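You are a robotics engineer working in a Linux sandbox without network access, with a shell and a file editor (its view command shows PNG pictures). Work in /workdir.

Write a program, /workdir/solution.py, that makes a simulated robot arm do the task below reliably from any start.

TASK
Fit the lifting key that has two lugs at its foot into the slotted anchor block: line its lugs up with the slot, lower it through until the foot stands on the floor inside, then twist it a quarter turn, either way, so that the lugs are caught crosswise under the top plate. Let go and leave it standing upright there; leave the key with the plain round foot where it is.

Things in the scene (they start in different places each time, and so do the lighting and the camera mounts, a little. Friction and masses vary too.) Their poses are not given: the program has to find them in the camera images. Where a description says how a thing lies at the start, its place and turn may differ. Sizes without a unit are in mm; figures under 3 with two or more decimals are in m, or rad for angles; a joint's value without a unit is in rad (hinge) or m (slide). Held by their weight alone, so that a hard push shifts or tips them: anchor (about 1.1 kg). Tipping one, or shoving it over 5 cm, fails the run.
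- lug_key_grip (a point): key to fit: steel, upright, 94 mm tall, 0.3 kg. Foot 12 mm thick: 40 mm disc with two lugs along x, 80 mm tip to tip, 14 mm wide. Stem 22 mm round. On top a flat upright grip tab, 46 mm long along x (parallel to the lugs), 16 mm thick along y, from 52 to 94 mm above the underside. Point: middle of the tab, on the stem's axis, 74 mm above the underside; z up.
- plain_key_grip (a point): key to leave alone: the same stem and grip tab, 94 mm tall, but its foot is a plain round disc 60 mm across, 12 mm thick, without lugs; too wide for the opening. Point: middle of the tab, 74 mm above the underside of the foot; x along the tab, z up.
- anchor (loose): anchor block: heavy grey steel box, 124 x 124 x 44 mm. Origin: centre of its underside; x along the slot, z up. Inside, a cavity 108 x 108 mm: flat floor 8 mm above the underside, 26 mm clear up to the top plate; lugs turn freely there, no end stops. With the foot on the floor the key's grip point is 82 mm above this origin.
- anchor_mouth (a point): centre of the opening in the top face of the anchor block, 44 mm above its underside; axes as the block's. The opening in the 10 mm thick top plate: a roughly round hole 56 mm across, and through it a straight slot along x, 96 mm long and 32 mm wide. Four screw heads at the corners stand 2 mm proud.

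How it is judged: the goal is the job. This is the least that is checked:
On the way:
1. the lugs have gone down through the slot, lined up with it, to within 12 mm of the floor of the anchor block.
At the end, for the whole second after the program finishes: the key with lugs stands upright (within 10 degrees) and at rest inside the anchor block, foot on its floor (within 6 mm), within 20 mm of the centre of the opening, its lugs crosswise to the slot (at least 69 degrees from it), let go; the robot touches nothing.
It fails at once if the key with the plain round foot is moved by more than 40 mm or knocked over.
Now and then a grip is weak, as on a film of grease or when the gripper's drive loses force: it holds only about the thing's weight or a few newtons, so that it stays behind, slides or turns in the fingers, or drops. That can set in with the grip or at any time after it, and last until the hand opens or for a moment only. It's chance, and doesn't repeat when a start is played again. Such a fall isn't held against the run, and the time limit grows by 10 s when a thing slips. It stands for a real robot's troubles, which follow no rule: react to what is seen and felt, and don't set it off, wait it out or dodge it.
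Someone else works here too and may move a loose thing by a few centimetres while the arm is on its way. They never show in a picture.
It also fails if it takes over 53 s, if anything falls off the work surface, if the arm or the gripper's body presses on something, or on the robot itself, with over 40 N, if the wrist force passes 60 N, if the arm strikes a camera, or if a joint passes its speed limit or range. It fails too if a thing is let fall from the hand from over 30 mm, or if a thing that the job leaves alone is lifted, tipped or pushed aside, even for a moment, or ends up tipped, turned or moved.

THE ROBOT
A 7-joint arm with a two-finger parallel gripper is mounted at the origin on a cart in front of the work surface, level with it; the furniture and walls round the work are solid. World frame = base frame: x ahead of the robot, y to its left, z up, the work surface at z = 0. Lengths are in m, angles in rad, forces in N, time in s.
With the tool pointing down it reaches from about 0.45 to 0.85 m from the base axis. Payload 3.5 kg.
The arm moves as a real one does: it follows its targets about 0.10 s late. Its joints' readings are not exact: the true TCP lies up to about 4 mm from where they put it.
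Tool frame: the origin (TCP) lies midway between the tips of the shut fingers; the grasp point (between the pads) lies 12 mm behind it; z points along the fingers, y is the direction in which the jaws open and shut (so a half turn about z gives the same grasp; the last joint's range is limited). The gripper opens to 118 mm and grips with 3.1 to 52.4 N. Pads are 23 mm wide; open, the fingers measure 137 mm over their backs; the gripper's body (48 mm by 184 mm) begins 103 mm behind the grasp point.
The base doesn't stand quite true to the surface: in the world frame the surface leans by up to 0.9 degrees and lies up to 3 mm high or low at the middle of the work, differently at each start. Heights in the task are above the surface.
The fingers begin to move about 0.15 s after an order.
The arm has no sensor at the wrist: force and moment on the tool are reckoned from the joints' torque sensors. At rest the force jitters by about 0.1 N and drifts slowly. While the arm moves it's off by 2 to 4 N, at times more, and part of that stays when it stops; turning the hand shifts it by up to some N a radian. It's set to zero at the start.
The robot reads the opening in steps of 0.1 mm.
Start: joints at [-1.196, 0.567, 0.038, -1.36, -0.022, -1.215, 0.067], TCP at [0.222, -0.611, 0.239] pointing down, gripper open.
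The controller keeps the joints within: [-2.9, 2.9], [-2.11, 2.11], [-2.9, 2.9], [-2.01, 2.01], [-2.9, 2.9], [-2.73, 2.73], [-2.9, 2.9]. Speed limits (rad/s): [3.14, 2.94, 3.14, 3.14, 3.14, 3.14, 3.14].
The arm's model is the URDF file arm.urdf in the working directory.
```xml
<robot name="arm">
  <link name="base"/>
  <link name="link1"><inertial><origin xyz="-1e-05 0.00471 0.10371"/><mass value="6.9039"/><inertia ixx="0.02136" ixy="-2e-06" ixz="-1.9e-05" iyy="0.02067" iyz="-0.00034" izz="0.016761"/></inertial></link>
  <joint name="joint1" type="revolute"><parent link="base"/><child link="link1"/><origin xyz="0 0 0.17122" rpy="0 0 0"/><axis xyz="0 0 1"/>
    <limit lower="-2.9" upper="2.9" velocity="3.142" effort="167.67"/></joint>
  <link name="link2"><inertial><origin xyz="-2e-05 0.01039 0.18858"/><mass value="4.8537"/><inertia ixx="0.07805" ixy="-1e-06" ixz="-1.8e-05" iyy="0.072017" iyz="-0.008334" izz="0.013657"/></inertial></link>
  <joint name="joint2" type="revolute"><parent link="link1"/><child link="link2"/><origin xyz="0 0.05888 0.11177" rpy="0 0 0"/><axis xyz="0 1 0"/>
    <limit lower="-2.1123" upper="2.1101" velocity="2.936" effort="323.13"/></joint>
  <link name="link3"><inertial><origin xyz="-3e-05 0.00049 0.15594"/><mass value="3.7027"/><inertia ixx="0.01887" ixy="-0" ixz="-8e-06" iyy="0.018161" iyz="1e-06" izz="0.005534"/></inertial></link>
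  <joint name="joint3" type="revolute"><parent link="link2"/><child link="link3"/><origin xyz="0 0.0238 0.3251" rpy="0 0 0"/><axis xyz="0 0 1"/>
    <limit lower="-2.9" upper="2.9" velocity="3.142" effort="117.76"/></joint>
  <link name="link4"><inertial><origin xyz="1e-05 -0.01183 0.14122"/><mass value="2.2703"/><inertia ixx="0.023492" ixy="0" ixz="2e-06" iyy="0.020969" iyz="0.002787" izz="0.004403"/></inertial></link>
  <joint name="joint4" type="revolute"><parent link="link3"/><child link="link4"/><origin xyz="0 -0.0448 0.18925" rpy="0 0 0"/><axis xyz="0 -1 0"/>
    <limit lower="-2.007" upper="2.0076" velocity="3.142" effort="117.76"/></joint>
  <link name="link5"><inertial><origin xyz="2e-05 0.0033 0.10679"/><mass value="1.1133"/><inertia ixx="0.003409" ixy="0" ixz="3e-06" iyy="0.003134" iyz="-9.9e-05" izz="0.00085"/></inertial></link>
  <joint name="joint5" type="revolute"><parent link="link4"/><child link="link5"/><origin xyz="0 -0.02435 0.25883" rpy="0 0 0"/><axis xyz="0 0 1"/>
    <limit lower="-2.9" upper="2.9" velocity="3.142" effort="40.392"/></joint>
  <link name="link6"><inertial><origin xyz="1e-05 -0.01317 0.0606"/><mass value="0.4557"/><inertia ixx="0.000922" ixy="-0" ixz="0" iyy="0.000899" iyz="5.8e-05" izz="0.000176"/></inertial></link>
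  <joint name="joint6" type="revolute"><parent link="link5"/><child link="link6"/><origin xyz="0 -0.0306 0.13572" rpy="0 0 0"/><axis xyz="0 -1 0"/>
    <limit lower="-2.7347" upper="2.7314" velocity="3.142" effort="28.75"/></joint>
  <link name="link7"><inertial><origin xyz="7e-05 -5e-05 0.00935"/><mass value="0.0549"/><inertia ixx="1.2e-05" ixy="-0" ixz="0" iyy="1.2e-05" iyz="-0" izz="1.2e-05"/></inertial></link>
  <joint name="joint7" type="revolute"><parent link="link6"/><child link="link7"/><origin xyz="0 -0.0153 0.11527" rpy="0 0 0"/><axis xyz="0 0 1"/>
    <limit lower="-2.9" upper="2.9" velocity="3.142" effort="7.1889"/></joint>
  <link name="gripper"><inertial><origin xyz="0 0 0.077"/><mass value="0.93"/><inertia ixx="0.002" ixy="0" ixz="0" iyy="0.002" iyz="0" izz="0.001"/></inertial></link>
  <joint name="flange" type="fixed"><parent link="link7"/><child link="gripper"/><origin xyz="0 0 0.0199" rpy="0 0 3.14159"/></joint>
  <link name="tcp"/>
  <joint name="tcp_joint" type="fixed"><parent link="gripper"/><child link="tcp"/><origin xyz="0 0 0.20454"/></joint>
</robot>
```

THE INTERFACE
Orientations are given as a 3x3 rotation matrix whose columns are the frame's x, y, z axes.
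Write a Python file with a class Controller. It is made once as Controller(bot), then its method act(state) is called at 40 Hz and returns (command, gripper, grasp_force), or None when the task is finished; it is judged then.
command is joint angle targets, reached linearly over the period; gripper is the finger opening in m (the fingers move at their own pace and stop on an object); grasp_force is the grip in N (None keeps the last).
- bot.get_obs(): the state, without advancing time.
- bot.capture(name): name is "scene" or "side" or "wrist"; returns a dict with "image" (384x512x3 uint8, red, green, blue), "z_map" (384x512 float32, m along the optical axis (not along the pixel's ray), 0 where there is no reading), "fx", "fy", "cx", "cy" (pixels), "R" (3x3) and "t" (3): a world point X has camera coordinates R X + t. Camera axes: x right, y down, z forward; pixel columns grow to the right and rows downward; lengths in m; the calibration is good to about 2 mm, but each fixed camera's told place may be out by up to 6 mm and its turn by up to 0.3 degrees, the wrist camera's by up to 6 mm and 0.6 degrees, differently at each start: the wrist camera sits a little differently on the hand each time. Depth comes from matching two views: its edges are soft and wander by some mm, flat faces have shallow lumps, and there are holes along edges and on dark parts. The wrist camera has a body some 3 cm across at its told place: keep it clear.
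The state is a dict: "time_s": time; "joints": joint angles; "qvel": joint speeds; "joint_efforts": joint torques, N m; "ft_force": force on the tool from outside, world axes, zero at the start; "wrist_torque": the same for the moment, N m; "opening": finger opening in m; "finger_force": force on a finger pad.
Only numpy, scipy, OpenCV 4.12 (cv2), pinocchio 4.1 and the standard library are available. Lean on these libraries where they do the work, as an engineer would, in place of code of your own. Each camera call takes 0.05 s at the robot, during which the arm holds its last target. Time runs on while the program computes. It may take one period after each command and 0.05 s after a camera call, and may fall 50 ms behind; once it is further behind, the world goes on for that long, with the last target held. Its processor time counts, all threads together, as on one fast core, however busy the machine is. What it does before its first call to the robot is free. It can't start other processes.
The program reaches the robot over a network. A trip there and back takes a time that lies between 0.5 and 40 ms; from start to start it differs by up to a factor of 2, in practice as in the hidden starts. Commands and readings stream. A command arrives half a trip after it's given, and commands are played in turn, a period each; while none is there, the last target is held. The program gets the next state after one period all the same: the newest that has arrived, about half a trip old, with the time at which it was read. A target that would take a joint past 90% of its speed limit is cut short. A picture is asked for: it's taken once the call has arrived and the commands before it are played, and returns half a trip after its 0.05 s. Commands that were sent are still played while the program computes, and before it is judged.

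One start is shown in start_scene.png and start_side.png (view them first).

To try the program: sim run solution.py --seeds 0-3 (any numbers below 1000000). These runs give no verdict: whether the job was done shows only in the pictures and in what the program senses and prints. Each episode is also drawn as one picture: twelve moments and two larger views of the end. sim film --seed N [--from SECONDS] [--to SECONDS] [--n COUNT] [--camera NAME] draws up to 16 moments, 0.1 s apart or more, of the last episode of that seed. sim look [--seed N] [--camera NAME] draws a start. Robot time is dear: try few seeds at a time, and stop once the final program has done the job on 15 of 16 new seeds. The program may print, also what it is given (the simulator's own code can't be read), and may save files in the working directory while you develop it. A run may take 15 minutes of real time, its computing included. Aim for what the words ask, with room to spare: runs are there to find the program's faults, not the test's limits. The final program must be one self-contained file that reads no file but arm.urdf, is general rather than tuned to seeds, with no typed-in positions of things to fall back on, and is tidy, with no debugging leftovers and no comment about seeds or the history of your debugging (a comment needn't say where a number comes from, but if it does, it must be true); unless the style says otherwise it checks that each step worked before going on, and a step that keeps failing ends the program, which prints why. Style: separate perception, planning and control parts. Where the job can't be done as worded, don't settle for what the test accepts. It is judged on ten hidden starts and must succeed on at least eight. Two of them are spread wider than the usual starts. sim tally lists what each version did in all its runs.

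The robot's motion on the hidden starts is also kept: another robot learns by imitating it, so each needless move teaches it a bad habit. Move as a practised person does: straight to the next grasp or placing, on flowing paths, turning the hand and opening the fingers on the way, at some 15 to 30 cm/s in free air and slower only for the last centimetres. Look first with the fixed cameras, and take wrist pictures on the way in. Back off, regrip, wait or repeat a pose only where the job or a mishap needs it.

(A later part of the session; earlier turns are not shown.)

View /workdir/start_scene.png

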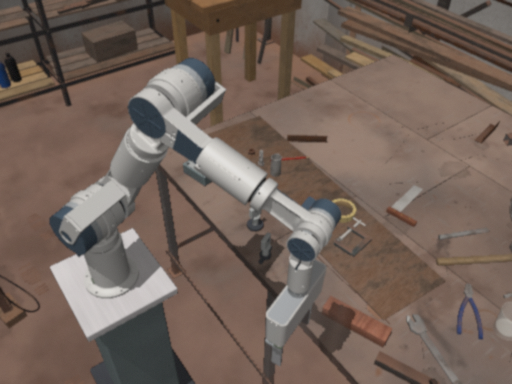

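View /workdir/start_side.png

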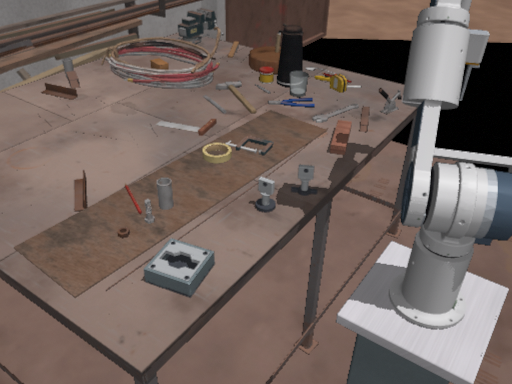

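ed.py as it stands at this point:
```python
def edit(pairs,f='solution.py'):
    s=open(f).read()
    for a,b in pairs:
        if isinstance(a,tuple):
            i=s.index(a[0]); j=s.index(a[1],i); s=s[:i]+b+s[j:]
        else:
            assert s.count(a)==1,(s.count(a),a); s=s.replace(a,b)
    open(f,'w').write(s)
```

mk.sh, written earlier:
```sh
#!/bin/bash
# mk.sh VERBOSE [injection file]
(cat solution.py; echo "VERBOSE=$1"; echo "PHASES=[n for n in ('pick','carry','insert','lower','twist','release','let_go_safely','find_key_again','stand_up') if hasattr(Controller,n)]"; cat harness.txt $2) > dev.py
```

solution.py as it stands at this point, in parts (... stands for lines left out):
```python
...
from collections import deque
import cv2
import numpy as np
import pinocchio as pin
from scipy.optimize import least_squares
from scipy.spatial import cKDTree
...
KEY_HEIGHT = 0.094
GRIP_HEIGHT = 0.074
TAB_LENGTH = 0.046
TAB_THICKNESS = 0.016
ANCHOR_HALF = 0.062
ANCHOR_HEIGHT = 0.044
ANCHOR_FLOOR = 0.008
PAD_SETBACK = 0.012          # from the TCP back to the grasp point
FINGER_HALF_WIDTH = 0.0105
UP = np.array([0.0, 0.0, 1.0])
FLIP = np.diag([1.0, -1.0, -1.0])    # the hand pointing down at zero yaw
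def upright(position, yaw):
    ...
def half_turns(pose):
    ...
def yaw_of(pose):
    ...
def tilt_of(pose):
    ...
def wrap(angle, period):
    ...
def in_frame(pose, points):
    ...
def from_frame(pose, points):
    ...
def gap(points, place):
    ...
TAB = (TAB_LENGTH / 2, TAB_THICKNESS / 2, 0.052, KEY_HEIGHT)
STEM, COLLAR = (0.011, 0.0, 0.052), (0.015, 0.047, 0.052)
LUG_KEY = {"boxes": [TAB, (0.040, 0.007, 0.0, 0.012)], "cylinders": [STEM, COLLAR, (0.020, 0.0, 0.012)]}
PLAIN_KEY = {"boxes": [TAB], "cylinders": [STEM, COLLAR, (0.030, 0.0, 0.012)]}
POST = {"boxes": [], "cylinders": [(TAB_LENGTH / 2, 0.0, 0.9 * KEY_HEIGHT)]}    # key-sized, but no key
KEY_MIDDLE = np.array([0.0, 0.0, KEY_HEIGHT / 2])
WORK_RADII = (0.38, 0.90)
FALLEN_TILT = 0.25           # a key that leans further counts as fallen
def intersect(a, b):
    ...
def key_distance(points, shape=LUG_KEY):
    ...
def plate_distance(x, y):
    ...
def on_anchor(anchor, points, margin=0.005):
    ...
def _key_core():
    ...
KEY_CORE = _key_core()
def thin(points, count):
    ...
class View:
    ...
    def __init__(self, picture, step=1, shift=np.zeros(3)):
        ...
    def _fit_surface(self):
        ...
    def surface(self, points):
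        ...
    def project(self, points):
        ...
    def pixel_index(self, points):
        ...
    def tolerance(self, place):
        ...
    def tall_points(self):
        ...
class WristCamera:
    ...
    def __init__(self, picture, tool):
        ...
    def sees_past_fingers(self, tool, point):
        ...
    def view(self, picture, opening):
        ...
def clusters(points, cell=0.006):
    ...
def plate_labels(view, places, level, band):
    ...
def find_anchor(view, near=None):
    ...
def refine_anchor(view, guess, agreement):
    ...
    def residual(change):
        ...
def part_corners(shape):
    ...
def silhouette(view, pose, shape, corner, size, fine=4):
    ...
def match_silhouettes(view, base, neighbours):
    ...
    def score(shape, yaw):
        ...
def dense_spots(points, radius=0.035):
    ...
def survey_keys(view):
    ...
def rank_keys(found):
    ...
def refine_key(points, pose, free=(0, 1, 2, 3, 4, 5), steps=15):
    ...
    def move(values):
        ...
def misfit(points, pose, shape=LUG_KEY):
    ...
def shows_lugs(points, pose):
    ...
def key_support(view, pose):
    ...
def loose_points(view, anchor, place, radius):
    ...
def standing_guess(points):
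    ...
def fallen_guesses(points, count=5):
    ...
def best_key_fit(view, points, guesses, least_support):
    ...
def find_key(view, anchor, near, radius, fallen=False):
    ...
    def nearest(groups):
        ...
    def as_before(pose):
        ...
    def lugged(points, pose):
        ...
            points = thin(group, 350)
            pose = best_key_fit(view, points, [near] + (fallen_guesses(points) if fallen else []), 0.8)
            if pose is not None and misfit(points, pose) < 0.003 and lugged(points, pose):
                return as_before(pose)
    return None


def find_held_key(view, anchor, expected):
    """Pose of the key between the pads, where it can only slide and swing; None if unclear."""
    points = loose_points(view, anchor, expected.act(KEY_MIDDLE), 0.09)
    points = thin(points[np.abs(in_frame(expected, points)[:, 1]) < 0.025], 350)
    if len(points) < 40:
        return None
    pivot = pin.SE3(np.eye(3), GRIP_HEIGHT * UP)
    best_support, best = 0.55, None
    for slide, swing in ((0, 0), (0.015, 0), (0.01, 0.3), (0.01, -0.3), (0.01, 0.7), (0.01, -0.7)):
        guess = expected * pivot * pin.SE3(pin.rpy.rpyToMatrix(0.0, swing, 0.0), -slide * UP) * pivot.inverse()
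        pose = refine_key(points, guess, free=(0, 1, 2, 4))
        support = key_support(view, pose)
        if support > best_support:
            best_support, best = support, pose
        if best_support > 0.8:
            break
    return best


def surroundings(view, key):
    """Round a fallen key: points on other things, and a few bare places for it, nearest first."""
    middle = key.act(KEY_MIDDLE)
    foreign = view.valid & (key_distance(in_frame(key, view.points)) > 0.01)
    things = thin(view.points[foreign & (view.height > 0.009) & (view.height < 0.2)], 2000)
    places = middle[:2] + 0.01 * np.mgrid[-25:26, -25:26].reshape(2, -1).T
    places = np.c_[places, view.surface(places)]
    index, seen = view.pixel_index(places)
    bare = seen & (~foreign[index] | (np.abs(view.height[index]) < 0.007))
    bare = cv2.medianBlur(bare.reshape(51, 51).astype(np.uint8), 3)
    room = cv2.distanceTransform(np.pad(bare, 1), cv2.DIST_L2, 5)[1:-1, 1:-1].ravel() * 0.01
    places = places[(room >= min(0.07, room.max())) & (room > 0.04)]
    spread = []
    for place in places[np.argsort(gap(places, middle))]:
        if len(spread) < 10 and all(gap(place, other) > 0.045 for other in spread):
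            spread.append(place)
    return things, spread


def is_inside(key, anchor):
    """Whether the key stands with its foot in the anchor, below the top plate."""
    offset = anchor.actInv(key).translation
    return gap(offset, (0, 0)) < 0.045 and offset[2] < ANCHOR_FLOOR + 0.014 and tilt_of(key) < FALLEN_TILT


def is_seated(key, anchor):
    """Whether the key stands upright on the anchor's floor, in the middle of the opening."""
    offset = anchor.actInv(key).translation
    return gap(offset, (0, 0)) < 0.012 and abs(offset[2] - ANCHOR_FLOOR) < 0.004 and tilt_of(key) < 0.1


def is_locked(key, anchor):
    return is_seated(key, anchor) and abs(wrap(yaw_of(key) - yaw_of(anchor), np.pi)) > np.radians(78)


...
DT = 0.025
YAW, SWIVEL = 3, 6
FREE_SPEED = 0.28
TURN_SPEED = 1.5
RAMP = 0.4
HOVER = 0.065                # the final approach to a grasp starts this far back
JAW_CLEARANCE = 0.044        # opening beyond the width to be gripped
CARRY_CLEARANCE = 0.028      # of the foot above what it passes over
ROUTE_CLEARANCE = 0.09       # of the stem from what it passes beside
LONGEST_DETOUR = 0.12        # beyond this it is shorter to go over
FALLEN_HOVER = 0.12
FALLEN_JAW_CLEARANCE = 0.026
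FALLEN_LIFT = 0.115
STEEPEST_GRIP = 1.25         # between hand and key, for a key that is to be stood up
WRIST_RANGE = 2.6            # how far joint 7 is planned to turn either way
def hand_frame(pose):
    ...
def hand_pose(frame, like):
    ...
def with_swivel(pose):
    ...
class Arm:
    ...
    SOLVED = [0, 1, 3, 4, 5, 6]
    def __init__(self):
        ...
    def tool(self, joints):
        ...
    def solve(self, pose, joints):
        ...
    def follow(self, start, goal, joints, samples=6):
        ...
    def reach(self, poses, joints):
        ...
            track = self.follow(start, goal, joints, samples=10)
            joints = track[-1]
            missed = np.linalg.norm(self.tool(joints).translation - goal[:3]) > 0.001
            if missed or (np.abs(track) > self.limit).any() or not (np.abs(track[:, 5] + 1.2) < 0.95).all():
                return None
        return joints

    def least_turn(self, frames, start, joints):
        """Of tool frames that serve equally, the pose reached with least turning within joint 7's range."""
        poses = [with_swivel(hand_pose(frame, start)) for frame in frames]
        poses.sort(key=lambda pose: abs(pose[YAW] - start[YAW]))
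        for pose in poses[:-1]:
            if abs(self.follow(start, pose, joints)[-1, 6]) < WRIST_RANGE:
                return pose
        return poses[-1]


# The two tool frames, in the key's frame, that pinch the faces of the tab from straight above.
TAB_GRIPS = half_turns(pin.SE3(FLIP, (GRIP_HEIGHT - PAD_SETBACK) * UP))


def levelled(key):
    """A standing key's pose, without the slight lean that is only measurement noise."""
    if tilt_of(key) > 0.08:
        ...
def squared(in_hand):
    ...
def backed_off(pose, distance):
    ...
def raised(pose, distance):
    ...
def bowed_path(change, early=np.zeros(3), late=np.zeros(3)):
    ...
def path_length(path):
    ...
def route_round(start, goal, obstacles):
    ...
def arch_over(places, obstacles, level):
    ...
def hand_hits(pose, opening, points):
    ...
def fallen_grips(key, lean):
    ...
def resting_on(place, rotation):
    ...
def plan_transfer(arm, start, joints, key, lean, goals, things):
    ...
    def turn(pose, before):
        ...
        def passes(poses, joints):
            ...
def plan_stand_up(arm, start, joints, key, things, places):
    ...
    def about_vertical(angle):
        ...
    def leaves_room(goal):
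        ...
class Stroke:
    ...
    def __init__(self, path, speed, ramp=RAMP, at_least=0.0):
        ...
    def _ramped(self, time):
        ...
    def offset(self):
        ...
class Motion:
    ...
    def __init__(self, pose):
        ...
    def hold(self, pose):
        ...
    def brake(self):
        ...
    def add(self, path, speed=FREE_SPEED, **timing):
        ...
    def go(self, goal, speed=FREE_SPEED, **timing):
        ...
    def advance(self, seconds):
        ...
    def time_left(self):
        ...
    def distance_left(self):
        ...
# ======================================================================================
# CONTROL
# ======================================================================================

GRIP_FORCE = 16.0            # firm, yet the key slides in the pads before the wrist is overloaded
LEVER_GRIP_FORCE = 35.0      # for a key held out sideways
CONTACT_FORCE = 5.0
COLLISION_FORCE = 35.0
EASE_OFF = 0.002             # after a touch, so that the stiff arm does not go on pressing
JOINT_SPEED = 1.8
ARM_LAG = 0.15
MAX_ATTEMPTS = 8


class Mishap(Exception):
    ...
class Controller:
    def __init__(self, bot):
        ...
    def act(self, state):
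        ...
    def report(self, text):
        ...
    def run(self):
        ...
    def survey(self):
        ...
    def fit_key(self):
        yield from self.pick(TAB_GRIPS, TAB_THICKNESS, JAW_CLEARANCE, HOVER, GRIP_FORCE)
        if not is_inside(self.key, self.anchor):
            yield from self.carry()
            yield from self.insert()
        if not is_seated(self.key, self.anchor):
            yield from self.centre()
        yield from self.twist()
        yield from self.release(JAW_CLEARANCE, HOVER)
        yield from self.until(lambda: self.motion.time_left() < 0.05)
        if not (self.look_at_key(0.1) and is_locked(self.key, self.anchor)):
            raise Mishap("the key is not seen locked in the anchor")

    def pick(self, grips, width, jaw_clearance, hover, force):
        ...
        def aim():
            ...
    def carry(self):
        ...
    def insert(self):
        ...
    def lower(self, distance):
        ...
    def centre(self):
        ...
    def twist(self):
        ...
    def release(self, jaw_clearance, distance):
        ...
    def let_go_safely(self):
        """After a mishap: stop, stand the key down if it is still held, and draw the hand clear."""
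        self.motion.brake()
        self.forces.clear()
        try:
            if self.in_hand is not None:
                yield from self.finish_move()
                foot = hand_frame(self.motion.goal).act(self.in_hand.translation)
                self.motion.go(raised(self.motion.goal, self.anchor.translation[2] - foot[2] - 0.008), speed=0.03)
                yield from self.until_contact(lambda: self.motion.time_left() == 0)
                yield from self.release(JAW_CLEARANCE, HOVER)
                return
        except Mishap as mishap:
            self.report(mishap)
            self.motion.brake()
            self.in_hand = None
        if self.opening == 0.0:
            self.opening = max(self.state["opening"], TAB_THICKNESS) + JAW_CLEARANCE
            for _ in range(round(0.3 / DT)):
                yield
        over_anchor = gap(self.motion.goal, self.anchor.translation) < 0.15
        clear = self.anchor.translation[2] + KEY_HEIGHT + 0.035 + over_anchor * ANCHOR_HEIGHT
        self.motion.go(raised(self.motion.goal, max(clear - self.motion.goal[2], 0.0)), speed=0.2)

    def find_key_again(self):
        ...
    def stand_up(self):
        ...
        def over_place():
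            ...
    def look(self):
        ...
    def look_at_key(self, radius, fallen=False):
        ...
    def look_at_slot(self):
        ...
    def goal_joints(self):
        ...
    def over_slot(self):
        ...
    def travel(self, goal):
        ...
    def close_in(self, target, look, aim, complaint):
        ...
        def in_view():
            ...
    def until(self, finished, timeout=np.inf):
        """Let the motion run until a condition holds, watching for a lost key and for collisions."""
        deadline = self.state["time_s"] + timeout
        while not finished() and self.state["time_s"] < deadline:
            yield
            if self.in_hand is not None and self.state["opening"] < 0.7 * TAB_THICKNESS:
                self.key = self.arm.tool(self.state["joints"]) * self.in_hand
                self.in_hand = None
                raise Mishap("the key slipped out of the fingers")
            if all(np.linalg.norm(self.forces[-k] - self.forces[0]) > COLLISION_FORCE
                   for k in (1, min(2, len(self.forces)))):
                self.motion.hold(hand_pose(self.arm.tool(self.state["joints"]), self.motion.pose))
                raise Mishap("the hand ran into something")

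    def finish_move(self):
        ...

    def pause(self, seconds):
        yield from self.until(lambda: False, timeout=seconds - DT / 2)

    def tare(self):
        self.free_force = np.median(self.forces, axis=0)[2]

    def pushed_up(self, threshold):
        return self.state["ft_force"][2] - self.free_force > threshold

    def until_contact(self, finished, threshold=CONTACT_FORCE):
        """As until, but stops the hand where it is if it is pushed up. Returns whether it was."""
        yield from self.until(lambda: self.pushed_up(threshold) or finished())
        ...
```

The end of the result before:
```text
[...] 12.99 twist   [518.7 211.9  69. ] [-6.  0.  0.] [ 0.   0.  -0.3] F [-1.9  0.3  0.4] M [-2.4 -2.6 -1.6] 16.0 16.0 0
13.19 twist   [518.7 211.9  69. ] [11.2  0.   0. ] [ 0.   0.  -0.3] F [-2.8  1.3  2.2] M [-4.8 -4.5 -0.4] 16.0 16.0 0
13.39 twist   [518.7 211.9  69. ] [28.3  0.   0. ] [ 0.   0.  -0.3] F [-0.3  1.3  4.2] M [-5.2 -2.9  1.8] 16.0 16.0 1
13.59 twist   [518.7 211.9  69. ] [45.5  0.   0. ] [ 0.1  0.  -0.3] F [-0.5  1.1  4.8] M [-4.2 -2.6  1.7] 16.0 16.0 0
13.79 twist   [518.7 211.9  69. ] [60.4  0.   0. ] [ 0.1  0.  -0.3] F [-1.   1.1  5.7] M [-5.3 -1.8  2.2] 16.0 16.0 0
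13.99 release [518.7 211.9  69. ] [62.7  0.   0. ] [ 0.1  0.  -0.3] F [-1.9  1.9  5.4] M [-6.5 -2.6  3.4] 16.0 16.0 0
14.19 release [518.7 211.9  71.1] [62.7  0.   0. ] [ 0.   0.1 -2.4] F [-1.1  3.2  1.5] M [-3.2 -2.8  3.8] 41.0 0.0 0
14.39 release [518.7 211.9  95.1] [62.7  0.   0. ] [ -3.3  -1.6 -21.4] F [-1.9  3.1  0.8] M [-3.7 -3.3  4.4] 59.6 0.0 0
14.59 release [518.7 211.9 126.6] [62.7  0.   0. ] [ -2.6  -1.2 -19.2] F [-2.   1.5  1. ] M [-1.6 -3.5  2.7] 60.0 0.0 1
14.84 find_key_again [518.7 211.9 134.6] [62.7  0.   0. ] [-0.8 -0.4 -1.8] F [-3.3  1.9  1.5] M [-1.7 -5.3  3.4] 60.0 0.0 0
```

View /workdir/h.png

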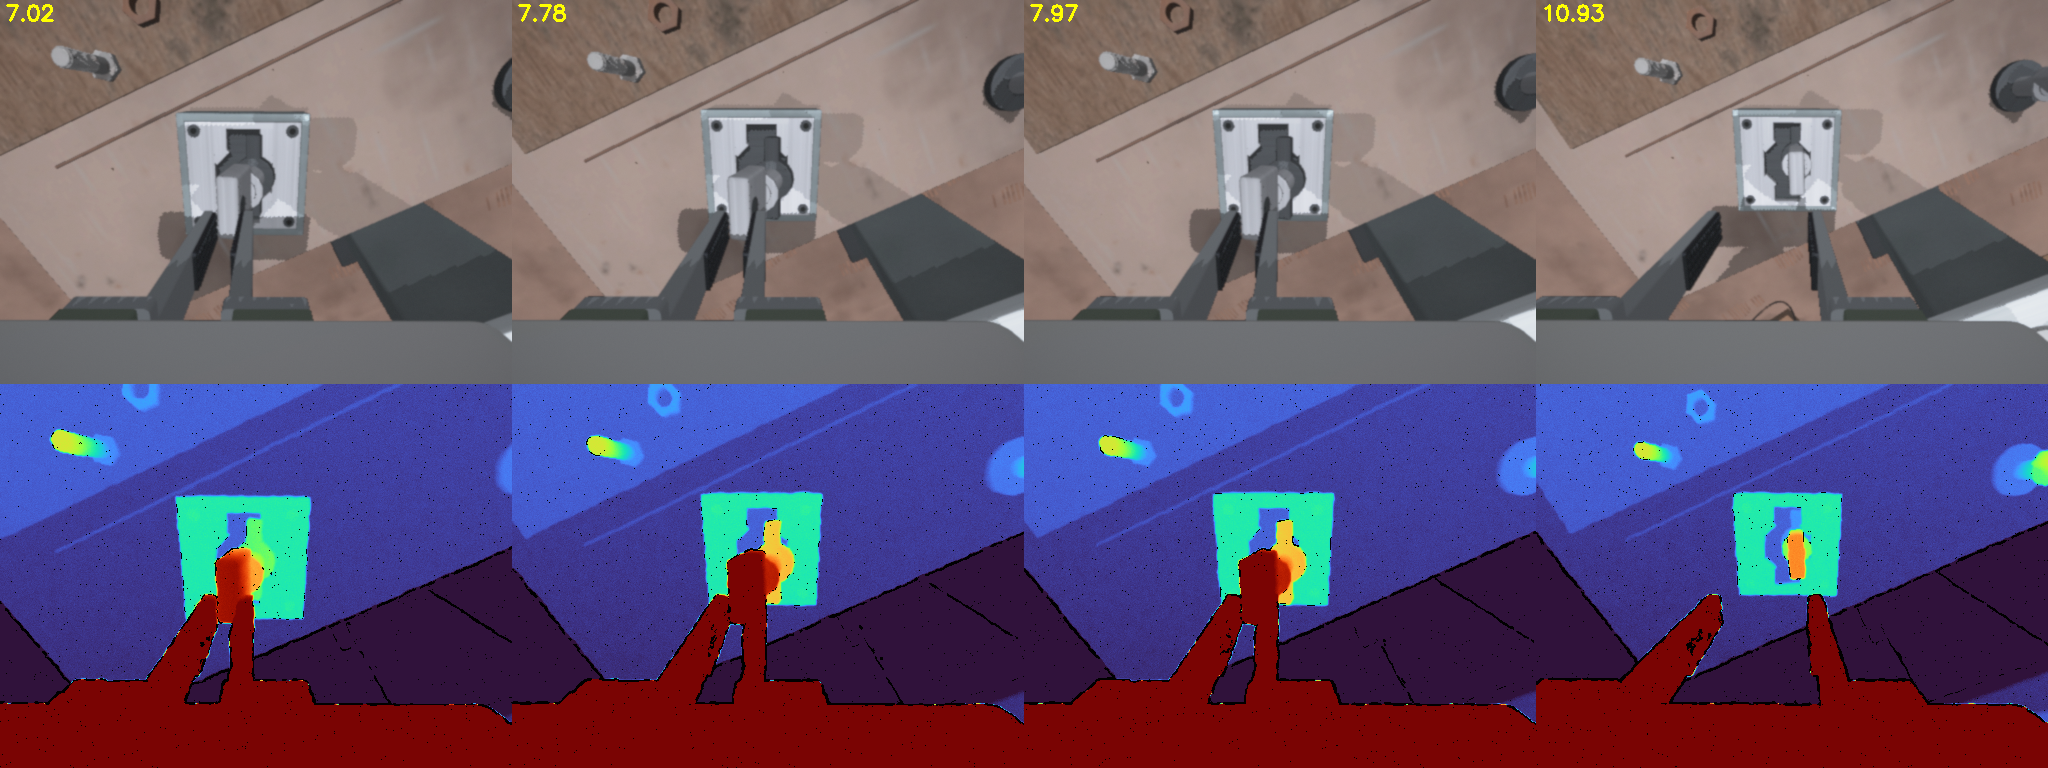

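```bash
cd /workdir; python3 - <<'E'
from ed import edit
edit([
(("def find_held_key","def surroundings"),'''def find_held_key(view, anchor, expected):
    """Pose of the key between the pads, or None. Held well, it can only have slid or swung a
    little; failing that, it is tried further down and turned any way."""
    points = loose_points(view, anchor, expected.act(KEY_MIDDLE), 0.09)
    points = thin(points[np.abs(in_frame(expected, points)[:, 1]) < 0.03], 350)
    if len(points) < 40:
        return None
    pose = refine_key(points, expected, free=(0, 1, 2, 4))
    if key_support(view, pose) > 0.93:
        return pose
    pivot = upright(GRIP_HEIGHT * UP, 0.0)
    slips = [pin.SE3(pin.rpy.rpyToMatrix(0.0, swing, 0.0), -slide * UP)
             for slide, swing in ((0.02, 0.0), (0.01, 0.4), (0.01, -0.4))]
    return best_key_fit(view, points, [pose] + [expected * pivot * slip * pivot.inverse() for slip in slips], 0.7)


'''),
('''def is_seated(key, anchor):
    """Whether the key stands upright on the anchor's floor, in the middle of the opening."""
    offset = anchor.actInv(key).translation
    return gap(offset, (0, 0)) < 0.012 and''','''def is_seated(key, anchor, radius):
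    """Whether the key stands upright on the anchor's floor, within a radius of its middle."""
    offset = anchor.actInv(key).translation
    return gap(offset, (0, 0)) < radius and'''),
("    return is_seated(key, anchor) and","    return is_seated(key, anchor, 0.013) and"),
("if not is_seated(self.key, self.anchor):","if not is_seated(self.key, self.anchor, 0.007):"),
(("    def least_turn","# The two tool frames"),'''    def least_turn(self, frames, start, joints):
        """Of tool frames that serve equally, the pose that takes least turning, now and later:
        it pays to keep joint 7 near the middle of its range."""
        def cost(pose):
            wrist = abs(self.follow(start, pose, joints)[-1, 6])
            return abs(pose[YAW] - start[YAW]) + 0.5 * wrist + 10 * (wrist > WRIST_RANGE)

        return min((with_swivel(hand_pose(frame, start)) for frame in frames), key=cost)


'''),
(("            if all(np.linalg.norm(self.forces","                self.motion.hold(hand_pose"),'''            if self.collided():
                self.forces.clear()
'''),
("    def pushed_up(",'''    def collided(self):
        """Whether the force on the hand has just risen sharply, for two readings running."""
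        before, *latest = (np.linalg.norm(self.forces[i]) for i in (0, -1, -min(2, len(self.forces))))
        return min(latest) - before > COLLISION_FORCE

    def pushed_up('''),
("COLLISION_FORCE = 35.0","COLLISION_FORCE = 40.0"),
("- 0.008), speed=0.03)","- 0.008), speed=0.02)"),
("        self.motion.brake()\n        self.forces.clear()\n","        self.motion.brake()\n"),
])
E
sed -n '/^def grasp_x/,$p' solution.py; sed -n '/^# CONTROL/,$p' solution.py | sed -n '1,75p'; python3 -m pyflakes solution.py; awk 'length>120' solution.py; wc -l solution.py
```

```text
# CONTROL
# ======================================================================================

GRIP_FORCE = 16.0            # firm, yet the key slides in the pads before the wrist is overloaded
LEVER_GRIP_FORCE = 35.0      # for a key held out sideways
CONTACT_FORCE = 5.0
COLLISION_FORCE = 40.0
EASE_OFF = 0.002             # after a touch, so that the stiff arm does not go on pressing
JOINT_SPEED = 1.8
ARM_LAG = 0.15
MAX_ATTEMPTS = 8


class Mishap(Exception):
    """A step did not work; the job is taken up again from a fresh look."""


class Controller:
    def __init__(self, bot):
        self.bot = bot
        self.arm = Arm()
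        self.job = self.run()
        self.state = self.joints = self.motion = self.wrist = self.opening = None
        self.grip_force = GRIP_FORCE
        self.pace = 1.0                      # slows the motion's clock where a joint would race
        self.key = self.anchor = None        # latest known poses
        self.in_hand = None                  # the key's pose in the tool frame while it is held
        self.other_keys = []                 # tried if the first proves to have no lugs
        self.heights_checked = False         # by the wrist camera
        self.obstacles = np.empty((0, 3))
        self.view = None                     # the latest wrist picture
        self.carry_height = 0.0              # of the key's foot above the anchor's underside
        self.forces = deque(maxlen=12)
        self.free_force = 0.0                # the upward force read while nothing was touched

    def act(self, state):
        self.state = state
        self.forces.append(np.array(state["ft_force"]))
        try:
            next(self.job)
        except StopIteration:
            return None
        joints = self.arm.solve(self.motion.advance(self.pace * DT), self.joints)
        joints = np.clip(joints, -self.arm.limit, self.arm.limit)
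        joint_speed = np.abs(joints - self.joints).max() / DT
        self.pace = np.clip(self.pace * JOINT_SPEED / (joint_speed + 1e-6), 0.1, min(self.pace + 0.05, 1.0))
        self.joints = joints
        return self.joints, self.opening, self.grip_force

    def report(self, text):
        print(f"{self.state['time_s']:.1f} s: {text}")

    # ---- the job: generators that yield once per control period ----

    def run(self):
        if not self.survey():
            self.report("stopped: the fixed cameras do not show the anchor and a standing key")
            return
        for attempt in range(MAX_ATTEMPTS):
            try:
                if attempt > 0:
                    yield from self.find_key_again()
                if tilt_of(self.key) > FALLEN_TILT:
                    reason = "the key has fallen over"
                    self.report(reason)
                    yield from self.stand_up()
                    continue
                if not is_locked(self.key, self.anchor):
                    yield from self.fit_key()
                self.report("done: the key stands locked in the anchor")
                return
            except Mishap as mishap:
                reason = str(mishap)
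                self.report(reason)
            yield from self.let_go_safely()
1247 solution.py
```

```bash
cd /workdir; grep -E '^\s*(def|class) ' solution.py | sed 's/(.*//' | sort | uniq -c | awk '$1>1'; sed -n '1,520p' solution.py
```

```bash
cd /workdir; rm -f data/run_*; ./mk.sh 0; sim run dev.py --seeds 100-105 | cut -c1-170
```

```text
      6     def __init__
"""Fit the lugged lifting key into the slotted anchor block and twist it a quarter turn.

PERCEPTION  finds the keys and the anchor by fitting their known shapes to the pictures.
PLANNING    turns those poses into hand poses, routes and smooth overlapping strokes.
CONTROL     runs the steps, watches the grip and the force, and recovers from mishaps.

Units are m, rad, N and s. A key's frame has its origin at the centre of the foot's
underside, x along the lugs and z up the stem.
"""
from collections import deque

import cv2
import numpy as np
import pinocchio as pin
from scipy.optimize import least_squares
from scipy.spatial import cKDTree

cv2.setNumThreads(1)

KEY_HEIGHT = 0.094
GRIP_HEIGHT = 0.074
TAB_LENGTH = 0.046
TAB_THICKNESS = 0.016
ANCHOR_HALF = 0.062
ANCHOR_HEIGHT = 0.044
ANCHOR_FLOOR = 0.008
PAD_SETBACK = 0.012          # from the TCP back to the grasp point
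FINGER_HALF_WIDTH = 0.0105
UP = np.array([0.0, 0.0, 1.0])
FLIP = np.diag([1.0, -1.0, -1.0])    # the hand pointing down at zero yaw


def upright(position, yaw):
    return pin.SE3(pin.rpy.rpyToMatrix(0.0, 0.0, float(yaw)), np.array(position, float))


def half_turns(pose):
    return [pose, pose * upright(np.zeros(3), np.pi)]


def yaw_of(pose):
    return np.arctan2(pose.rotation[1, 0], pose.rotation[0, 0])


def tilt_of(pose):
    return np.arccos(np.clip(pose.rotation[2, 2], -1.0, 1.0))


def wrap(angle, period):
    return (angle + period / 2) % period - period / 2


def in_frame(pose, points):
    return (points - pose.translation) @ pose.rotation


def from_frame(pose, points):
    return points @ pose.rotation.T + pose.translation


def gap(points, place):
    """Horizontal distance."""
    return np.hypot(points[..., 0] - place[0], points[..., 1] - place[1])


# ======================================================================================
# PERCEPTION
# ======================================================================================

# Boxes are (half length, half width, bottom, top); cylinders are (radius, bottom, top).
TAB = (TAB_LENGTH / 2, TAB_THICKNESS / 2, 0.052, KEY_HEIGHT)
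STEM, COLLAR = (0.011, 0.0, 0.052), (0.015, 0.047, 0.052)
LUG_KEY = {"boxes": [TAB, (0.040, 0.007, 0.0, 0.012)], "cylinders": [STEM, COLLAR, (0.020, 0.0, 0.012)]}
PLAIN_KEY = {"boxes": [TAB], "cylinders": [STEM, COLLAR, (0.030, 0.0, 0.012)]}
POST = {"boxes": [], "cylinders": [(TAB_LENGTH / 2, 0.0, 0.9 * KEY_HEIGHT)]}    # key-sized, but no key
KEY_MIDDLE = np.array([0.0, 0.0, KEY_HEIGHT / 2])
WORK_RADII = (0.38, 0.90)
FALLEN_TILT = 0.25           # a key that leans further counts as fallen


def intersect(a, b):
    """Signed distance to the intersection of two shapes that are bounded at right angles."""
    return np.hypot(np.maximum(a, 0), np.maximum(b, 0)) + np.minimum(np.maximum(a, b), 0)


def key_distance(points, shape=LUG_KEY):
    """Signed distance from points in the key's frame to its surface."""
    x, y, z = np.abs(points[:, 0]), np.abs(points[:, 1]), points[:, 2]
    radius = np.hypot(x, y)
    parts = [(intersect(x - hx, y - hy), low, high) for hx, hy, low, high in shape["boxes"]]
    parts += [(radius - r, low, high) for r, low, high in shape["cylinders"]]
    return np.min([intersect(side, np.maximum(low - z, z - high)) for side, low, high in parts], axis=0)


def plate_distance(x, y):
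    """Signed distance to the outline of the anchor's top plate, seen from above."""
    x, y = np.abs(x), np.abs(y)
    opening = np.minimum(np.hypot(x, y) - 0.028, intersect(x - 0.048, y - 0.016))
    return np.maximum(intersect(x - ANCHOR_HALF, y - ANCHOR_HALF), -opening)


def on_anchor(anchor, points, margin=0.005):
    x, y, z = in_frame(anchor, points).T
    within = np.maximum(np.abs(x), np.abs(y)) < ANCHOR_HALF + margin
    solid = (plate_distance(x, y) < margin) & (z < ANCHOR_HEIGHT + margin)
    return within & (solid | (z < ANCHOR_FLOOR + margin))


def _key_core():
    grid = np.mgrid[-0.04:0.0401:0.004, -0.02:0.0201:0.004, 0.003:KEY_HEIGHT:0.005].reshape(3, -1).T
    return grid[key_distance(grid) < -0.002]


KEY_CORE = _key_core()


def thin(points, count):
    return points[:: len(points) // count + 1]


class View:
    """One picture as world points, with the plane of the work surface fitted to it."""

    def __init__(self, picture, step=1, shift=np.zeros(3)):
        self.image = picture["image"][::step, ::step]
        self.depth = picture["z_map"][::step, ::step]
        self.focal = np.array([picture["fx"], picture["fy"]]) / step
        self.centre = np.array([picture["cx"], picture["cy"]]) / step
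        self.camera = pin.SE3(np.array(picture["R"], float), np.array(picture["t"], float)).inverse()
        self.camera.translation = self.camera.translation + shift
        rows, columns = np.indices(self.depth.shape)
        rays = np.dstack([(columns - self.centre[0]) / self.focal[0],
                          (rows - self.centre[1]) / self.focal[1], np.ones(self.depth.shape)])
        self.points = from_frame(self.camera, (rays * self.depth[..., None]).reshape(-1, 3))
        self.valid = self.depth.ravel() > 0
        radius = gap(self.points, (0, 0))
        self.in_reach = (radius > WORK_RADII[0]) & (radius < WORK_RADII[1]) & (self.points[:, 0] > 0.2)
        self.plane = self._fit_surface()
        self.height = self.points[:, 2] - self.surface(self.points)

    def _fit_surface(self):
        points = thin(self.points[self.valid & self.in_reach & (np.abs(self.points[:, 2]) < 0.03)], 2000)
        plane = np.zeros(3)
        for band in (0.012, 0.006, 0.004, 0.003):
            if len(points) < 100:
                break
            terms = np.c_[points[:, :2], np.ones(len(points))]
            plane = np.linalg.lstsq(terms, points[:, 2], rcond=None)[0]
            points = points[np.abs(terms @ plane - points[:, 2]) < band]
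        return plane

    def surface(self, points):
        return points[..., :2] @ self.plane[:2] + self.plane[2]

    def project(self, points):
        local = in_frame(self.camera, points)
        return local[..., :2] / local[..., 2:] * self.focal + self.centre

    def pixel_index(self, points):
        """Index of the pixel that each point falls on, and whether it has a reading."""
        u, v = np.rint(self.project(points)).astype(int).T
        rows, columns = self.depth.shape
        inside = (u >= 0) & (u < columns) & (v >= 0) & (v < rows)
        index = np.where(inside, v * columns + u, 0)
        return index, inside & self.valid[index]

    def tolerance(self, place):
        """How far a depth reading near this place may stray from the true surface."""
        return 0.002 + 0.004 * np.linalg.norm(place - self.camera.translation)

    def tall_points(self):
        """Points on things tall enough to be in the way of the carried key."""
        points = thin(self.points[self.valid & self.in_reach & (self.height > 0.056) & (self.height < 0.15)], 1500)
        solid = np.isfinite(cKDTree(points).query(points, k=7, distance_upper_bound=0.008)[0][:, -1])
        return points[solid]


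class WristCamera:
    """The wrist camera's mounting, corrected by where it sees the hand's own fingers."""

    def __init__(self, picture, tool):
        view = View(picture)
        self.tool_in_camera = view.camera.actInv(tool)
        x, y, z = in_frame(tool, view.points[view.valid]).T
        fingers = (z > -0.05) & (z < -0.012) & (np.abs(x) < 0.025) & (np.abs(y) < 0.08)
        faces = []
        for finger in (fingers & (y > 0), fingers & (y < 0)):
            if finger.sum() > 100:
                front = np.percentile(x[finger], 85)
                faces.append((front, np.median(y[finger & (x < front - 0.004) & (x > front - 0.016)])))
        self.error = np.zeros(3)
        if len(faces) == 2:
            self.error[:2] = np.mean(faces, axis=0) - (FINGER_HALF_WIDTH, 0.0)

    def sees_past_fingers(self, tool, point):
        """Whether a point would show above the fingertips in the picture."""
        target, tips = (self.tool_in_camera.act(p) for p in (tool.actInv(point), np.array([FINGER_HALF_WIDTH, 0, 0])))
        return target[1] / target[2] < tips[1] / tips[2]

    def view(self, picture, opening):
        """The picture without the hand in it, and the hand's pose when it was taken."""
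        camera = pin.SE3(np.array(picture["R"], float), np.array(picture["t"], float)).inverse()
        tool = camera * self.tool_in_camera
        view = View(picture, step=2, shift=-tool.rotation @ self.error)
        x, y, z = in_frame(tool, view.points).T
        beyond_pad = np.abs(y) - opening / 2
        fingers = (z < 0.006) & (np.abs(x) < 0.016) & (beyond_pad > -0.002) & (beyond_pad < 0.018)
        hand = (view.valid & (fingers | (z < -0.07))).reshape(view.depth.shape)
        view.valid &= cv2.dilate(hand.astype(np.uint8), np.ones((3, 3), np.uint8)).ravel() == 0
        return view, tool


def clusters(points, cell=0.006):
    """Split points into groups that stand apart when seen from above."""
    if len(points) == 0:
        return []
    i, j = ((points[:, :2] - points[:, :2].min(axis=0)) / cell).astype(int).T
    grid = np.zeros((i.max() + 1, j.max() + 1), np.uint8)
    grid[i, j] = 1
    count, labels = cv2.connectedComponents(cv2.dilate(grid, np.ones((2, 2), np.uint8)))
    groups = (points[labels[i, j] == label] for label in range(1, count))
    return [group for group in groups if len(group) >= 25]


def plate_labels(view, places, level, band):
    """For horizontal places: 1 where a face is seen at this level, -1 where the camera
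    sees past that level, 0 where the view is blocked."""
    index, seen = view.pixel_index(np.c_[places, view.surface(places) + level])
    above = view.height[index] - level
    return seen * np.where(above > band, 0.0, np.where(above > -band, 1.0, -1.0))


def find_anchor(view, near=None):
    """Pose of the anchor, searched for round a former pose or else everywhere in reach."""
    cell, half = 0.004, 20
    if near is None:
        corner, size = np.array([0.2, -0.8]), (190, 400)
        yaws = np.arange(0.0, np.pi, np.pi / 18)
    else:
        corner, size = near.translation[:2] - 0.16, (81, 81)
        yaws = yaw_of(near) + np.linspace(-0.6, 0.6, 7)
    places = corner + cell * np.indices(size).reshape(2, -1).T
    labels = plate_labels(view, places, ANCHOR_HEIGHT, 0.009).reshape(size).astype(np.float32)
    u, v = cell * np.mgrid[-half:half + 1, -half:half + 1]
    matches = []
    for yaw in yaws:
        distance = plate_distance(u * np.cos(yaw) + v * np.sin(yaw), v * np.cos(yaw) - u * np.sin(yaw))
        template = np.where(distance < 0, 1.0, np.where(distance < 0.016, -1.0, 0.0)).astype(np.float32)
        _, score, _, (j, i) = cv2.minMaxLoc(cv2.matchTemplate(labels, template, cv2.TM_CCORR))
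        matches.append((score, *(corner + cell * (np.array([i, j]) + half)), yaw))
    return refine_anchor(view, np.array(max(matches)[1:]), agreement=0.75 if near is None else 0.85)


def refine_anchor(view, guess, agreement):
    """Fit x, y and yaw of the plate's outline; None unless the picture bears it out."""
    close = view.valid & (gap(view.points, guess) < ANCHOR_HALF)
    heights = view.height[close & (np.abs(view.height - ANCHOR_HEIGHT) < 0.009)]
    if len(heights) < 100:
        return None
    level = np.median(heights)
    local = np.mgrid[-0.072:0.072:0.0022, -0.072:0.072:0.0022, 0:1].reshape(3, -1).T
    local = local[np.abs(plate_distance(local[:, 0], local[:, 1])) < 0.009]
    places = from_frame(upright([*guess[:2], 0.0], guess[2]), local)[:, :2]
    labels = plate_labels(view, places, level, view.tolerance(np.r_[guess[:2], level]))
    seen = labels != 0
    if seen.mean() < 0.4:
        return None
    places, labels = places[seen], labels[seen]

    def residual(change):
        x, y, yaw = guess + change
        u, v = (places - (x, y)).T
        distance = plate_distance(u * np.cos(yaw) + v * np.sin(yaw), v * np.cos(yaw) - u * np.sin(yaw))
        return np.tanh(distance / 0.002) + labels

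    fit = least_squares(residual, np.zeros(3), x_scale=[0.002, 0.002, 0.04], ftol=1e-3, max_nfev=12)
    if np.mean(np.abs(fit.fun) < 1) < agreement:
        return None
    x, y, yaw = guess + fit.x
    return upright([x, y, view.surface(np.array([x, y])) + level - ANCHOR_HEIGHT], yaw)


def part_corners(shape):
    """Corner points of each convex part of a key."""
    angles = np.linspace(0, 2 * np.pi, 16, endpoint=False)
    parts = [[(sx * hx, sy * hy, z) for sx in (-1, 1) for sy in (-1, 1) for z in ends]
             for hx, hy, *ends in shape["boxes"]]
    parts += [[(r * np.cos(a), r * np.sin(a), z) for a in angles for z in ends]
              for r, *ends in shape["cylinders"]]
    return [np.array(part) for part in parts]


def silhouette(view, pose, shape, corner, size, fine=4):
    """How much of each pixel of a square patch of the picture a key would cover."""
    canvas = np.zeros((size * fine, size * fine), np.uint8)
    for part in part_corners(shape):
        pixels = (view.project(from_frame(pose, part)) - corner + 0.5) * fine
        cv2.fillConvexPoly(canvas, cv2.convexHull(pixels.astype(np.int32)), 255)
    return cv2.resize(canvas, (size, size), interpolation=cv2.INTER_AREA)


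def match_silhouettes(view, base, neighbours):
    """Scores of the silhouettes of the lugged key, the plain key and a post near base, and the lugs' yaw.
    Steel is less red than the work surface, in shadow too, so the match is made on the ratio
    of blue to red. Pixels at the neighbouring things' points are left out."""
    size, slack = 64, 4
    corner = np.rint(view.project(base + KEY_MIDDLE)).astype(int) - size // 2
    rows, columns = (np.clip(start + np.arange(-slack, size + slack), 0, limit - 1)
                     for start, limit in zip(corner[::-1], view.depth.shape))
    patch = view.image[np.ix_(rows, columns)].astype(np.float32) + 8
    steel = np.log(patch[..., 2] / patch[..., 0])
    steel = np.clip(steel, np.median(steel), np.percentile(steel, 97))
    points = view.points.reshape(*view.depth.shape, 3)[np.ix_(rows, columns)][slack:-slack, slack:-slack]
    clear = np.isinf(cKDTree(neighbours[:, :2]).query(points[..., :2], distance_upper_bound=0.035)[0])
    clear |= gap(points, base) < 0.04

    def score(shape, yaw):
        template = silhouette(view, upright(base, yaw), shape, corner, size)
        mask = ((cv2.dilate(template, np.ones((11, 11), np.uint8)) > 0) & clear).astype(np.uint8)
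        scores = cv2.matchTemplate(steel, template.astype(np.float32), cv2.TM_CCOEFF_NORMED, mask=mask)
        return np.nan_to_num(scores, posinf=0.0).max()

    yaws = np.arange(0.0, np.pi, np.pi / 12)
    lugged, yaw = max((score(LUG_KEY, yaw), yaw) for yaw in yaws)
    return lugged, max(score(PLAIN_KEY, yaw) for yaw in yaws[::2]), score(POST, 0.0), yaw


def dense_spots(points, radius=0.035):
    """Groups of points round the places where they crowd most, seen from above."""
    groups = []
    while len(points) >= 25:
        crowd = cKDTree(points[:, :2]).query_ball_point(points[:, :2], radius / 2, return_length=True)
        if crowd.max() < 15:
            break
        members = gap(points, points[np.argmax(crowd)]) < radius
        members = gap(points, np.median(points[members], axis=0)) < radius
        groups.append(points[members])
        points = points[~members]
    return groups


def survey_keys(view):
    """What may be a standing key in a fixed camera's view, as (likeness to either key,
    how much better the lugged one fits than the plain one, rough pose)."""
    found = []
    raised_off = view.valid & view.in_reach & (view.height > 0.03) & (view.height < 0.12)
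    things = np.vstack([np.empty((0, 3))] + clusters(view.points[raised_off]))
    for group in dense_spots(thin(view.points[raised_off & (view.height > 0.055)], 3000)):
        top = np.percentile(group[:, 2] - view.surface(group), 97)
        if not -0.018 < top - KEY_HEIGHT < 0.012:
            continue
        place = np.median(group[:, :2], axis=0)
        base = np.r_[place, view.surface(place)]
        lugged, plain, post, yaw = match_silhouettes(view, base, things[gap(things, base) > 0.05])
        likeness = max(lugged, plain)
        found.append((likeness - max(post - likeness, 0.0), lugged - plain, upright(base, yaw)))
    return found


def rank_keys(found):
    """Distinct poses from one or more surveys, the likeliest to be the lugged key first."""
    distinct = []
    for item in sorted(found, key=lambda item: -item[0]):
        if item[0] > 0.5 and all(gap(item[2].translation, other[2].translation) > 0.05 for other in distinct):
            distinct.append(item)
    return [pose for _, _, pose in sorted(distinct[:2], key=lambda item: -item[1]) + distinct[2:]]


def refine_key(points, pose, free=(0, 1, 2, 3, 4, 5), steps=15):
    """Fit the key's surface to the points, moving it only along the free axes (3 to 5 are turns)."""
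    local = in_frame(pose, points) - KEY_MIDDLE
    free = list(free)

    def move(values):
        change = np.zeros(6)
        change[free] = values
        return pin.SE3(pin.exp3(change[3:] * 0.03), change[:3] * 0.001)

    fit = least_squares(lambda values: key_distance(in_frame(move(values), local) + KEY_MIDDLE) / 0.002,
                        np.zeros(len(free)), loss="cauchy", x_scale=4.0, ftol=2e-3, max_nfev=steps)
    middle = pin.SE3(np.eye(3), KEY_MIDDLE)
    return pose * middle * move(fit.x) * middle.inverse()


def misfit(points, pose, shape=LUG_KEY):
    return np.minimum(np.abs(key_distance(in_frame(pose, points), shape)), 0.008).mean()


def shows_lugs(points, pose):
    """Whether the foot of the key at this pose is seen, and is the lugged one rather than the plain one."""
    foot = points[in_frame(pose, points)[:, 2] < 0.016]
    return len(foot) >= 8 and misfit(foot, pose) < misfit(foot, pose, PLAIN_KEY)


def key_support(view, pose):
    """Share of a key at this pose that the picture shows, less what it contradicts; at most 1."""
    core = from_frame(pose, KEY_CORE)
    index, seen = view.pixel_index(core)
    if seen.mean() < 0.55:
        return 0.0
    core, index = core[seen], index[seen]
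    shown = np.abs(key_distance(in_frame(pose, view.points[index]))) < view.tolerance(pose.translation)
    seen_through = ~shown & (view.depth.ravel()[index] > in_frame(view.camera, core)[:, 2])
    return shown.mean() - 2 * seen_through.mean()


def loose_points(view, anchor, place, radius):
    """Points round a place that belong neither to the work surface nor to the anchor."""
    points = view.points[view.valid & (view.height > 0.007) & (view.height < 0.25)
                         & (gap(view.points, place) < radius)]
    return points[~on_anchor(anchor, points)]


def standing_guess(points):
    """Pose of a standing key from the top face of its tab."""
    top = np.percentile(points[:, 2], 97)
    face = points[points[:, 2] > top - 0.005]
    centre, (length, width), degrees = cv2.minAreaRect((face[:, :2] * 1000).astype(np.float32))
    yaw = np.radians(degrees) + (0.0 if length > width else np.pi / 2)
    return upright([centre[0] / 1000, centre[1] / 1000, top - KEY_HEIGHT], yaw)


def fallen_guesses(points, count=5):
    """The likeliest poses of a key that may lean or lie any way."""
    sample, middle = thin(points, 100), points.mean(axis=0) - 0.006 * UP
    guesses = []
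    for tilt in np.radians([25, 55, 85]):
        for heading in np.arange(0, 2 * np.pi, np.pi / 6):
            for spin in np.arange(0, np.pi, np.pi / 4):
                rotation = pin.rpy.rpyToMatrix(0.0, tilt, heading) @ pin.rpy.rpyToMatrix(0.0, 0.0, spin)
                guesses.append(pin.SE3(rotation, middle - rotation @ KEY_MIDDLE))
    return sorted(guesses, key=lambda pose: misfit(sample, pose))[:count]


def best_key_fit(view, points, guesses, least_support):
    best_support, best = least_support, None
    for guess in guesses:
        pose = refine_key(points, guess)
        support = key_support(view, pose)
        if support > best_support:
            best_support, best = support, pose
        if best_support > 0.9:
            break
    return best


def find_key(view, anchor, near, radius, fallen=False):
    """Pose of the lugged key within a radius of a former pose, or None. Standing keys are found
    by their tabs. What is left is searched for a fallen one, from every side if asked."""
    middle = near.act(KEY_MIDDLE)

    def nearest(groups):
        close = [group for group in groups if gap(group.mean(axis=0), middle) < radius]
        return sorted(close, key=lambda group: gap(group.mean(axis=0), middle))[:3]

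    def as_before(pose):
        return max(half_turns(pose), key=lambda turned: np.trace(near.rotation.T @ turned.rotation))

    def lugged(points, pose):
        return gap(pose.translation, anchor.translation) < 0.04 or shows_lugs(points, pose)

    loose = loose_points(view, anchor, middle, radius + 0.07)
    for tab in nearest(clusters(loose[loose[:, 2] - view.surface(loose) > GRIP_HEIGHT], cell=0.004)):
        guess = standing_guess(tab)
        points = thin(loose[gap(loose, guess.translation) < 0.043], 350)
        pose = best_key_fit(view, points, [guess, upright(guess.translation, yaw_of(near))], 0.7)
        if pose is not None and tilt_of(pose) < FALLEN_TILT:
            if lugged(points, pose):
                return as_before(pose)
            loose = loose[gap(loose, pose.translation) > 0.036]
    if fallen or tilt_of(near) > FALLEN_TILT:
        for group in nearest(group for group in clusters(loose) if 0.04 < np.ptp(group, axis=0).max() < 0.16):
            points = thin(group, 350)
            pose = best_key_fit(view, points, [near] + (fallen_guesses(points) if fallen else []), 0.8)
            if pose is not None and misfit(points, pose) < 0.003 and lugged(points, pose):
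                return as_before(pose)
    return None


def find_held_key(view, anchor, expected):
    """Pose of the key between the pads, or None. Held well, it can only have slid or swung a
    little; failing that, it is tried further down and turned any way."""
    points = loose_points(view, anchor, expected.act(KEY_MIDDLE), 0.09)
    points = thin(points[np.abs(in_frame(expected, points)[:, 1]) < 0.03], 350)
    if len(points) < 40:
        return None
    pose = refine_key(points, expected, free=(0, 1, 2, 4))
    if key_support(view, pose) > 0.93:
        return pose
    pivot = upright(GRIP_HEIGHT * UP, 0.0)
    slips = [pin.SE3(pin.rpy.rpyToMatrix(0.0, swing, 0.0), -slide * UP)
             for slide, swing in ((0.02, 0.0), (0.01, 0.4), (0.01, -0.4))]
    return best_key_fit(view, points, [pose] + [expected * pivot * slip * pivot.inverse() for slip in slips], 0.7)


def surroundings(view, key):
    """Round a fallen key: points on other things, and a few bare places for it, nearest first."""
    middle = key.act(KEY_MIDDLE)
    foreign = view.valid & (key_distance(in_frame(key, view.points)) > 0.01)
    things = thin(view.points[foreign & (view.height > 0.009) & (view.height < 0.2)], 2000)
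    places = middle[:2] + 0.01 * np.mgrid[-25:26, -25:26].reshape(2, -1).T
    places = np.c_[places, view.surface(places)]
    index, seen = view.pixel_index(places)
    bare = seen & (~foreign[index] | (np.abs(view.height[index]) < 0.007))
    bare = cv2.medianBlur(bare.reshape(51, 51).astype(np.uint8), 3)
    room = cv2.distanceTransform(np.pad(bare, 1), cv2.DIST_L2, 5)[1:-1, 1:-1].ravel() * 0.01
    places = places[(room >= min(0.07, room.max())) & (room > 0.04)]
    spread = []
    for place in places[np.argsort(gap(places, middle))]:
        if len(spread) < 10 and all(gap(place, other) > 0.045 for other in spread):
            spread.append(place)
    return things, spread


def is_inside(key, anchor):
    """Whether the key stands with its foot in the anchor, below the top plate."""
    offset = anchor.actInv(key).translation
    return gap(offset, (0, 0)) < 0.045 and offset[2] < ANCHOR_FLOOR + 0.014 and tilt_of(key) < FALLEN_TILT
```

```text
seed 100: ran (10.68 s, 0.12 s of it while the program computed)
  peaks (forces smoothed over 0.04 s; joint_speed as a share of its limit): {'wrist_N': 20.87, 'joint_speed': 0.48}
  printed:
    data/run_416109995.pk
    9.3 s: done: the key stands locked in the anchor
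    final [-1.7  0.1  8. ] 90 0.5 anchor [ 0.496  0.192 -0.001] pics 7
seed 101: ran (11.17 s, 0.12 s of it while the program computed)
  peaks (forces smoothed over 0.04 s; joint_speed as a share of its limit): {'wrist_N': 12.7, 'joint_speed': 0.48}
  printed:
    data/run_477915429.pk
    9.8 s: done: the key stands locked in the anchor
    final [-2.  -0.8  8. ] 90 1.2 anchor [ 0.519  0.289 -0.004] pics 8
seed 102: ran (11.25 s, 0.11 s of it while the program computed)
  peaks (forces smoothed over 0.04 s; joint_speed as a share of its limit): {'wrist_N': 16.85, 'joint_speed': 0.48}; upsets: ['lug_key was moved 26 mm at 1.4 s']
  printed:
    data/run_417370905.pk
    9.9 s: done: the key stands locked in the anchor
    final [-0.3 -0.3  8.1] 88 0.7 anchor [ 0.523  0.246 -0.006] pics 7
seed 103: ran (10.6 s, 0.12 s of it while the program computed)
  peaks (forces smoothed over 0.04 s; joint_speed as a share of its limit): {'wrist_N': 19.61, 'joint_speed': 0.48}; upsets: ['lug_key was moved 18 mm at 2.0 s']
  printed:
    data/run_482172732.pk
    9.2 s: done: the key stands locked in the anchor
    final [-1.9 -0.7  8.3] -88 0.3 anchor [ 0.517  0.143 -0.004] pics 8
seed 104: ran (10.96 s, 0.12 s of it while the program computed)
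  peaks (forces smoothed over 0.04 s; joint_speed as a share of its limit): {'wrist_N': 7.02, 'joint_speed': 0.48}
  printed:
    data/run_156706033.pk
    9.6 s: done: the key stands locked in the anchor
    final [-0.8  2.3  8. ] 91 0.4 anchor [0.496 0.33  0.002] pics 8
seed 105: ran (11.36 s, 0.11 s of it while the program computed)
  peaks (forces smoothed over 0.04 s; joint_speed as a share of its limit): {'wrist_N': 16.79, 'joint_speed': 0.48}; upsets: ['lug_key was moved 29 mm at 1.8 s']
  printed:
    data/run_563423944.pk
    10.0 s: done: the key stands locked in the anchor
    final [-0.2  0.6  8.3] 90 0.6 anchor [0.538 0.262 0.   ] pics 9
seed 100 drawn, picture: /workdir/pics/film_74_100.png
seed 101 drawn, picture: /workdir/pics/film_74_101.png
seed 102 drawn, picture: /workdir/pics/film_74_102.png
seed 103 drawn, picture: /workdir/pics/film_74_103.png
seed 104 drawn, picture: /workdir/pics/film_74_104.png
seed 105 drawn, picture: /workdir/pics/film_74_105.png
6 run
```

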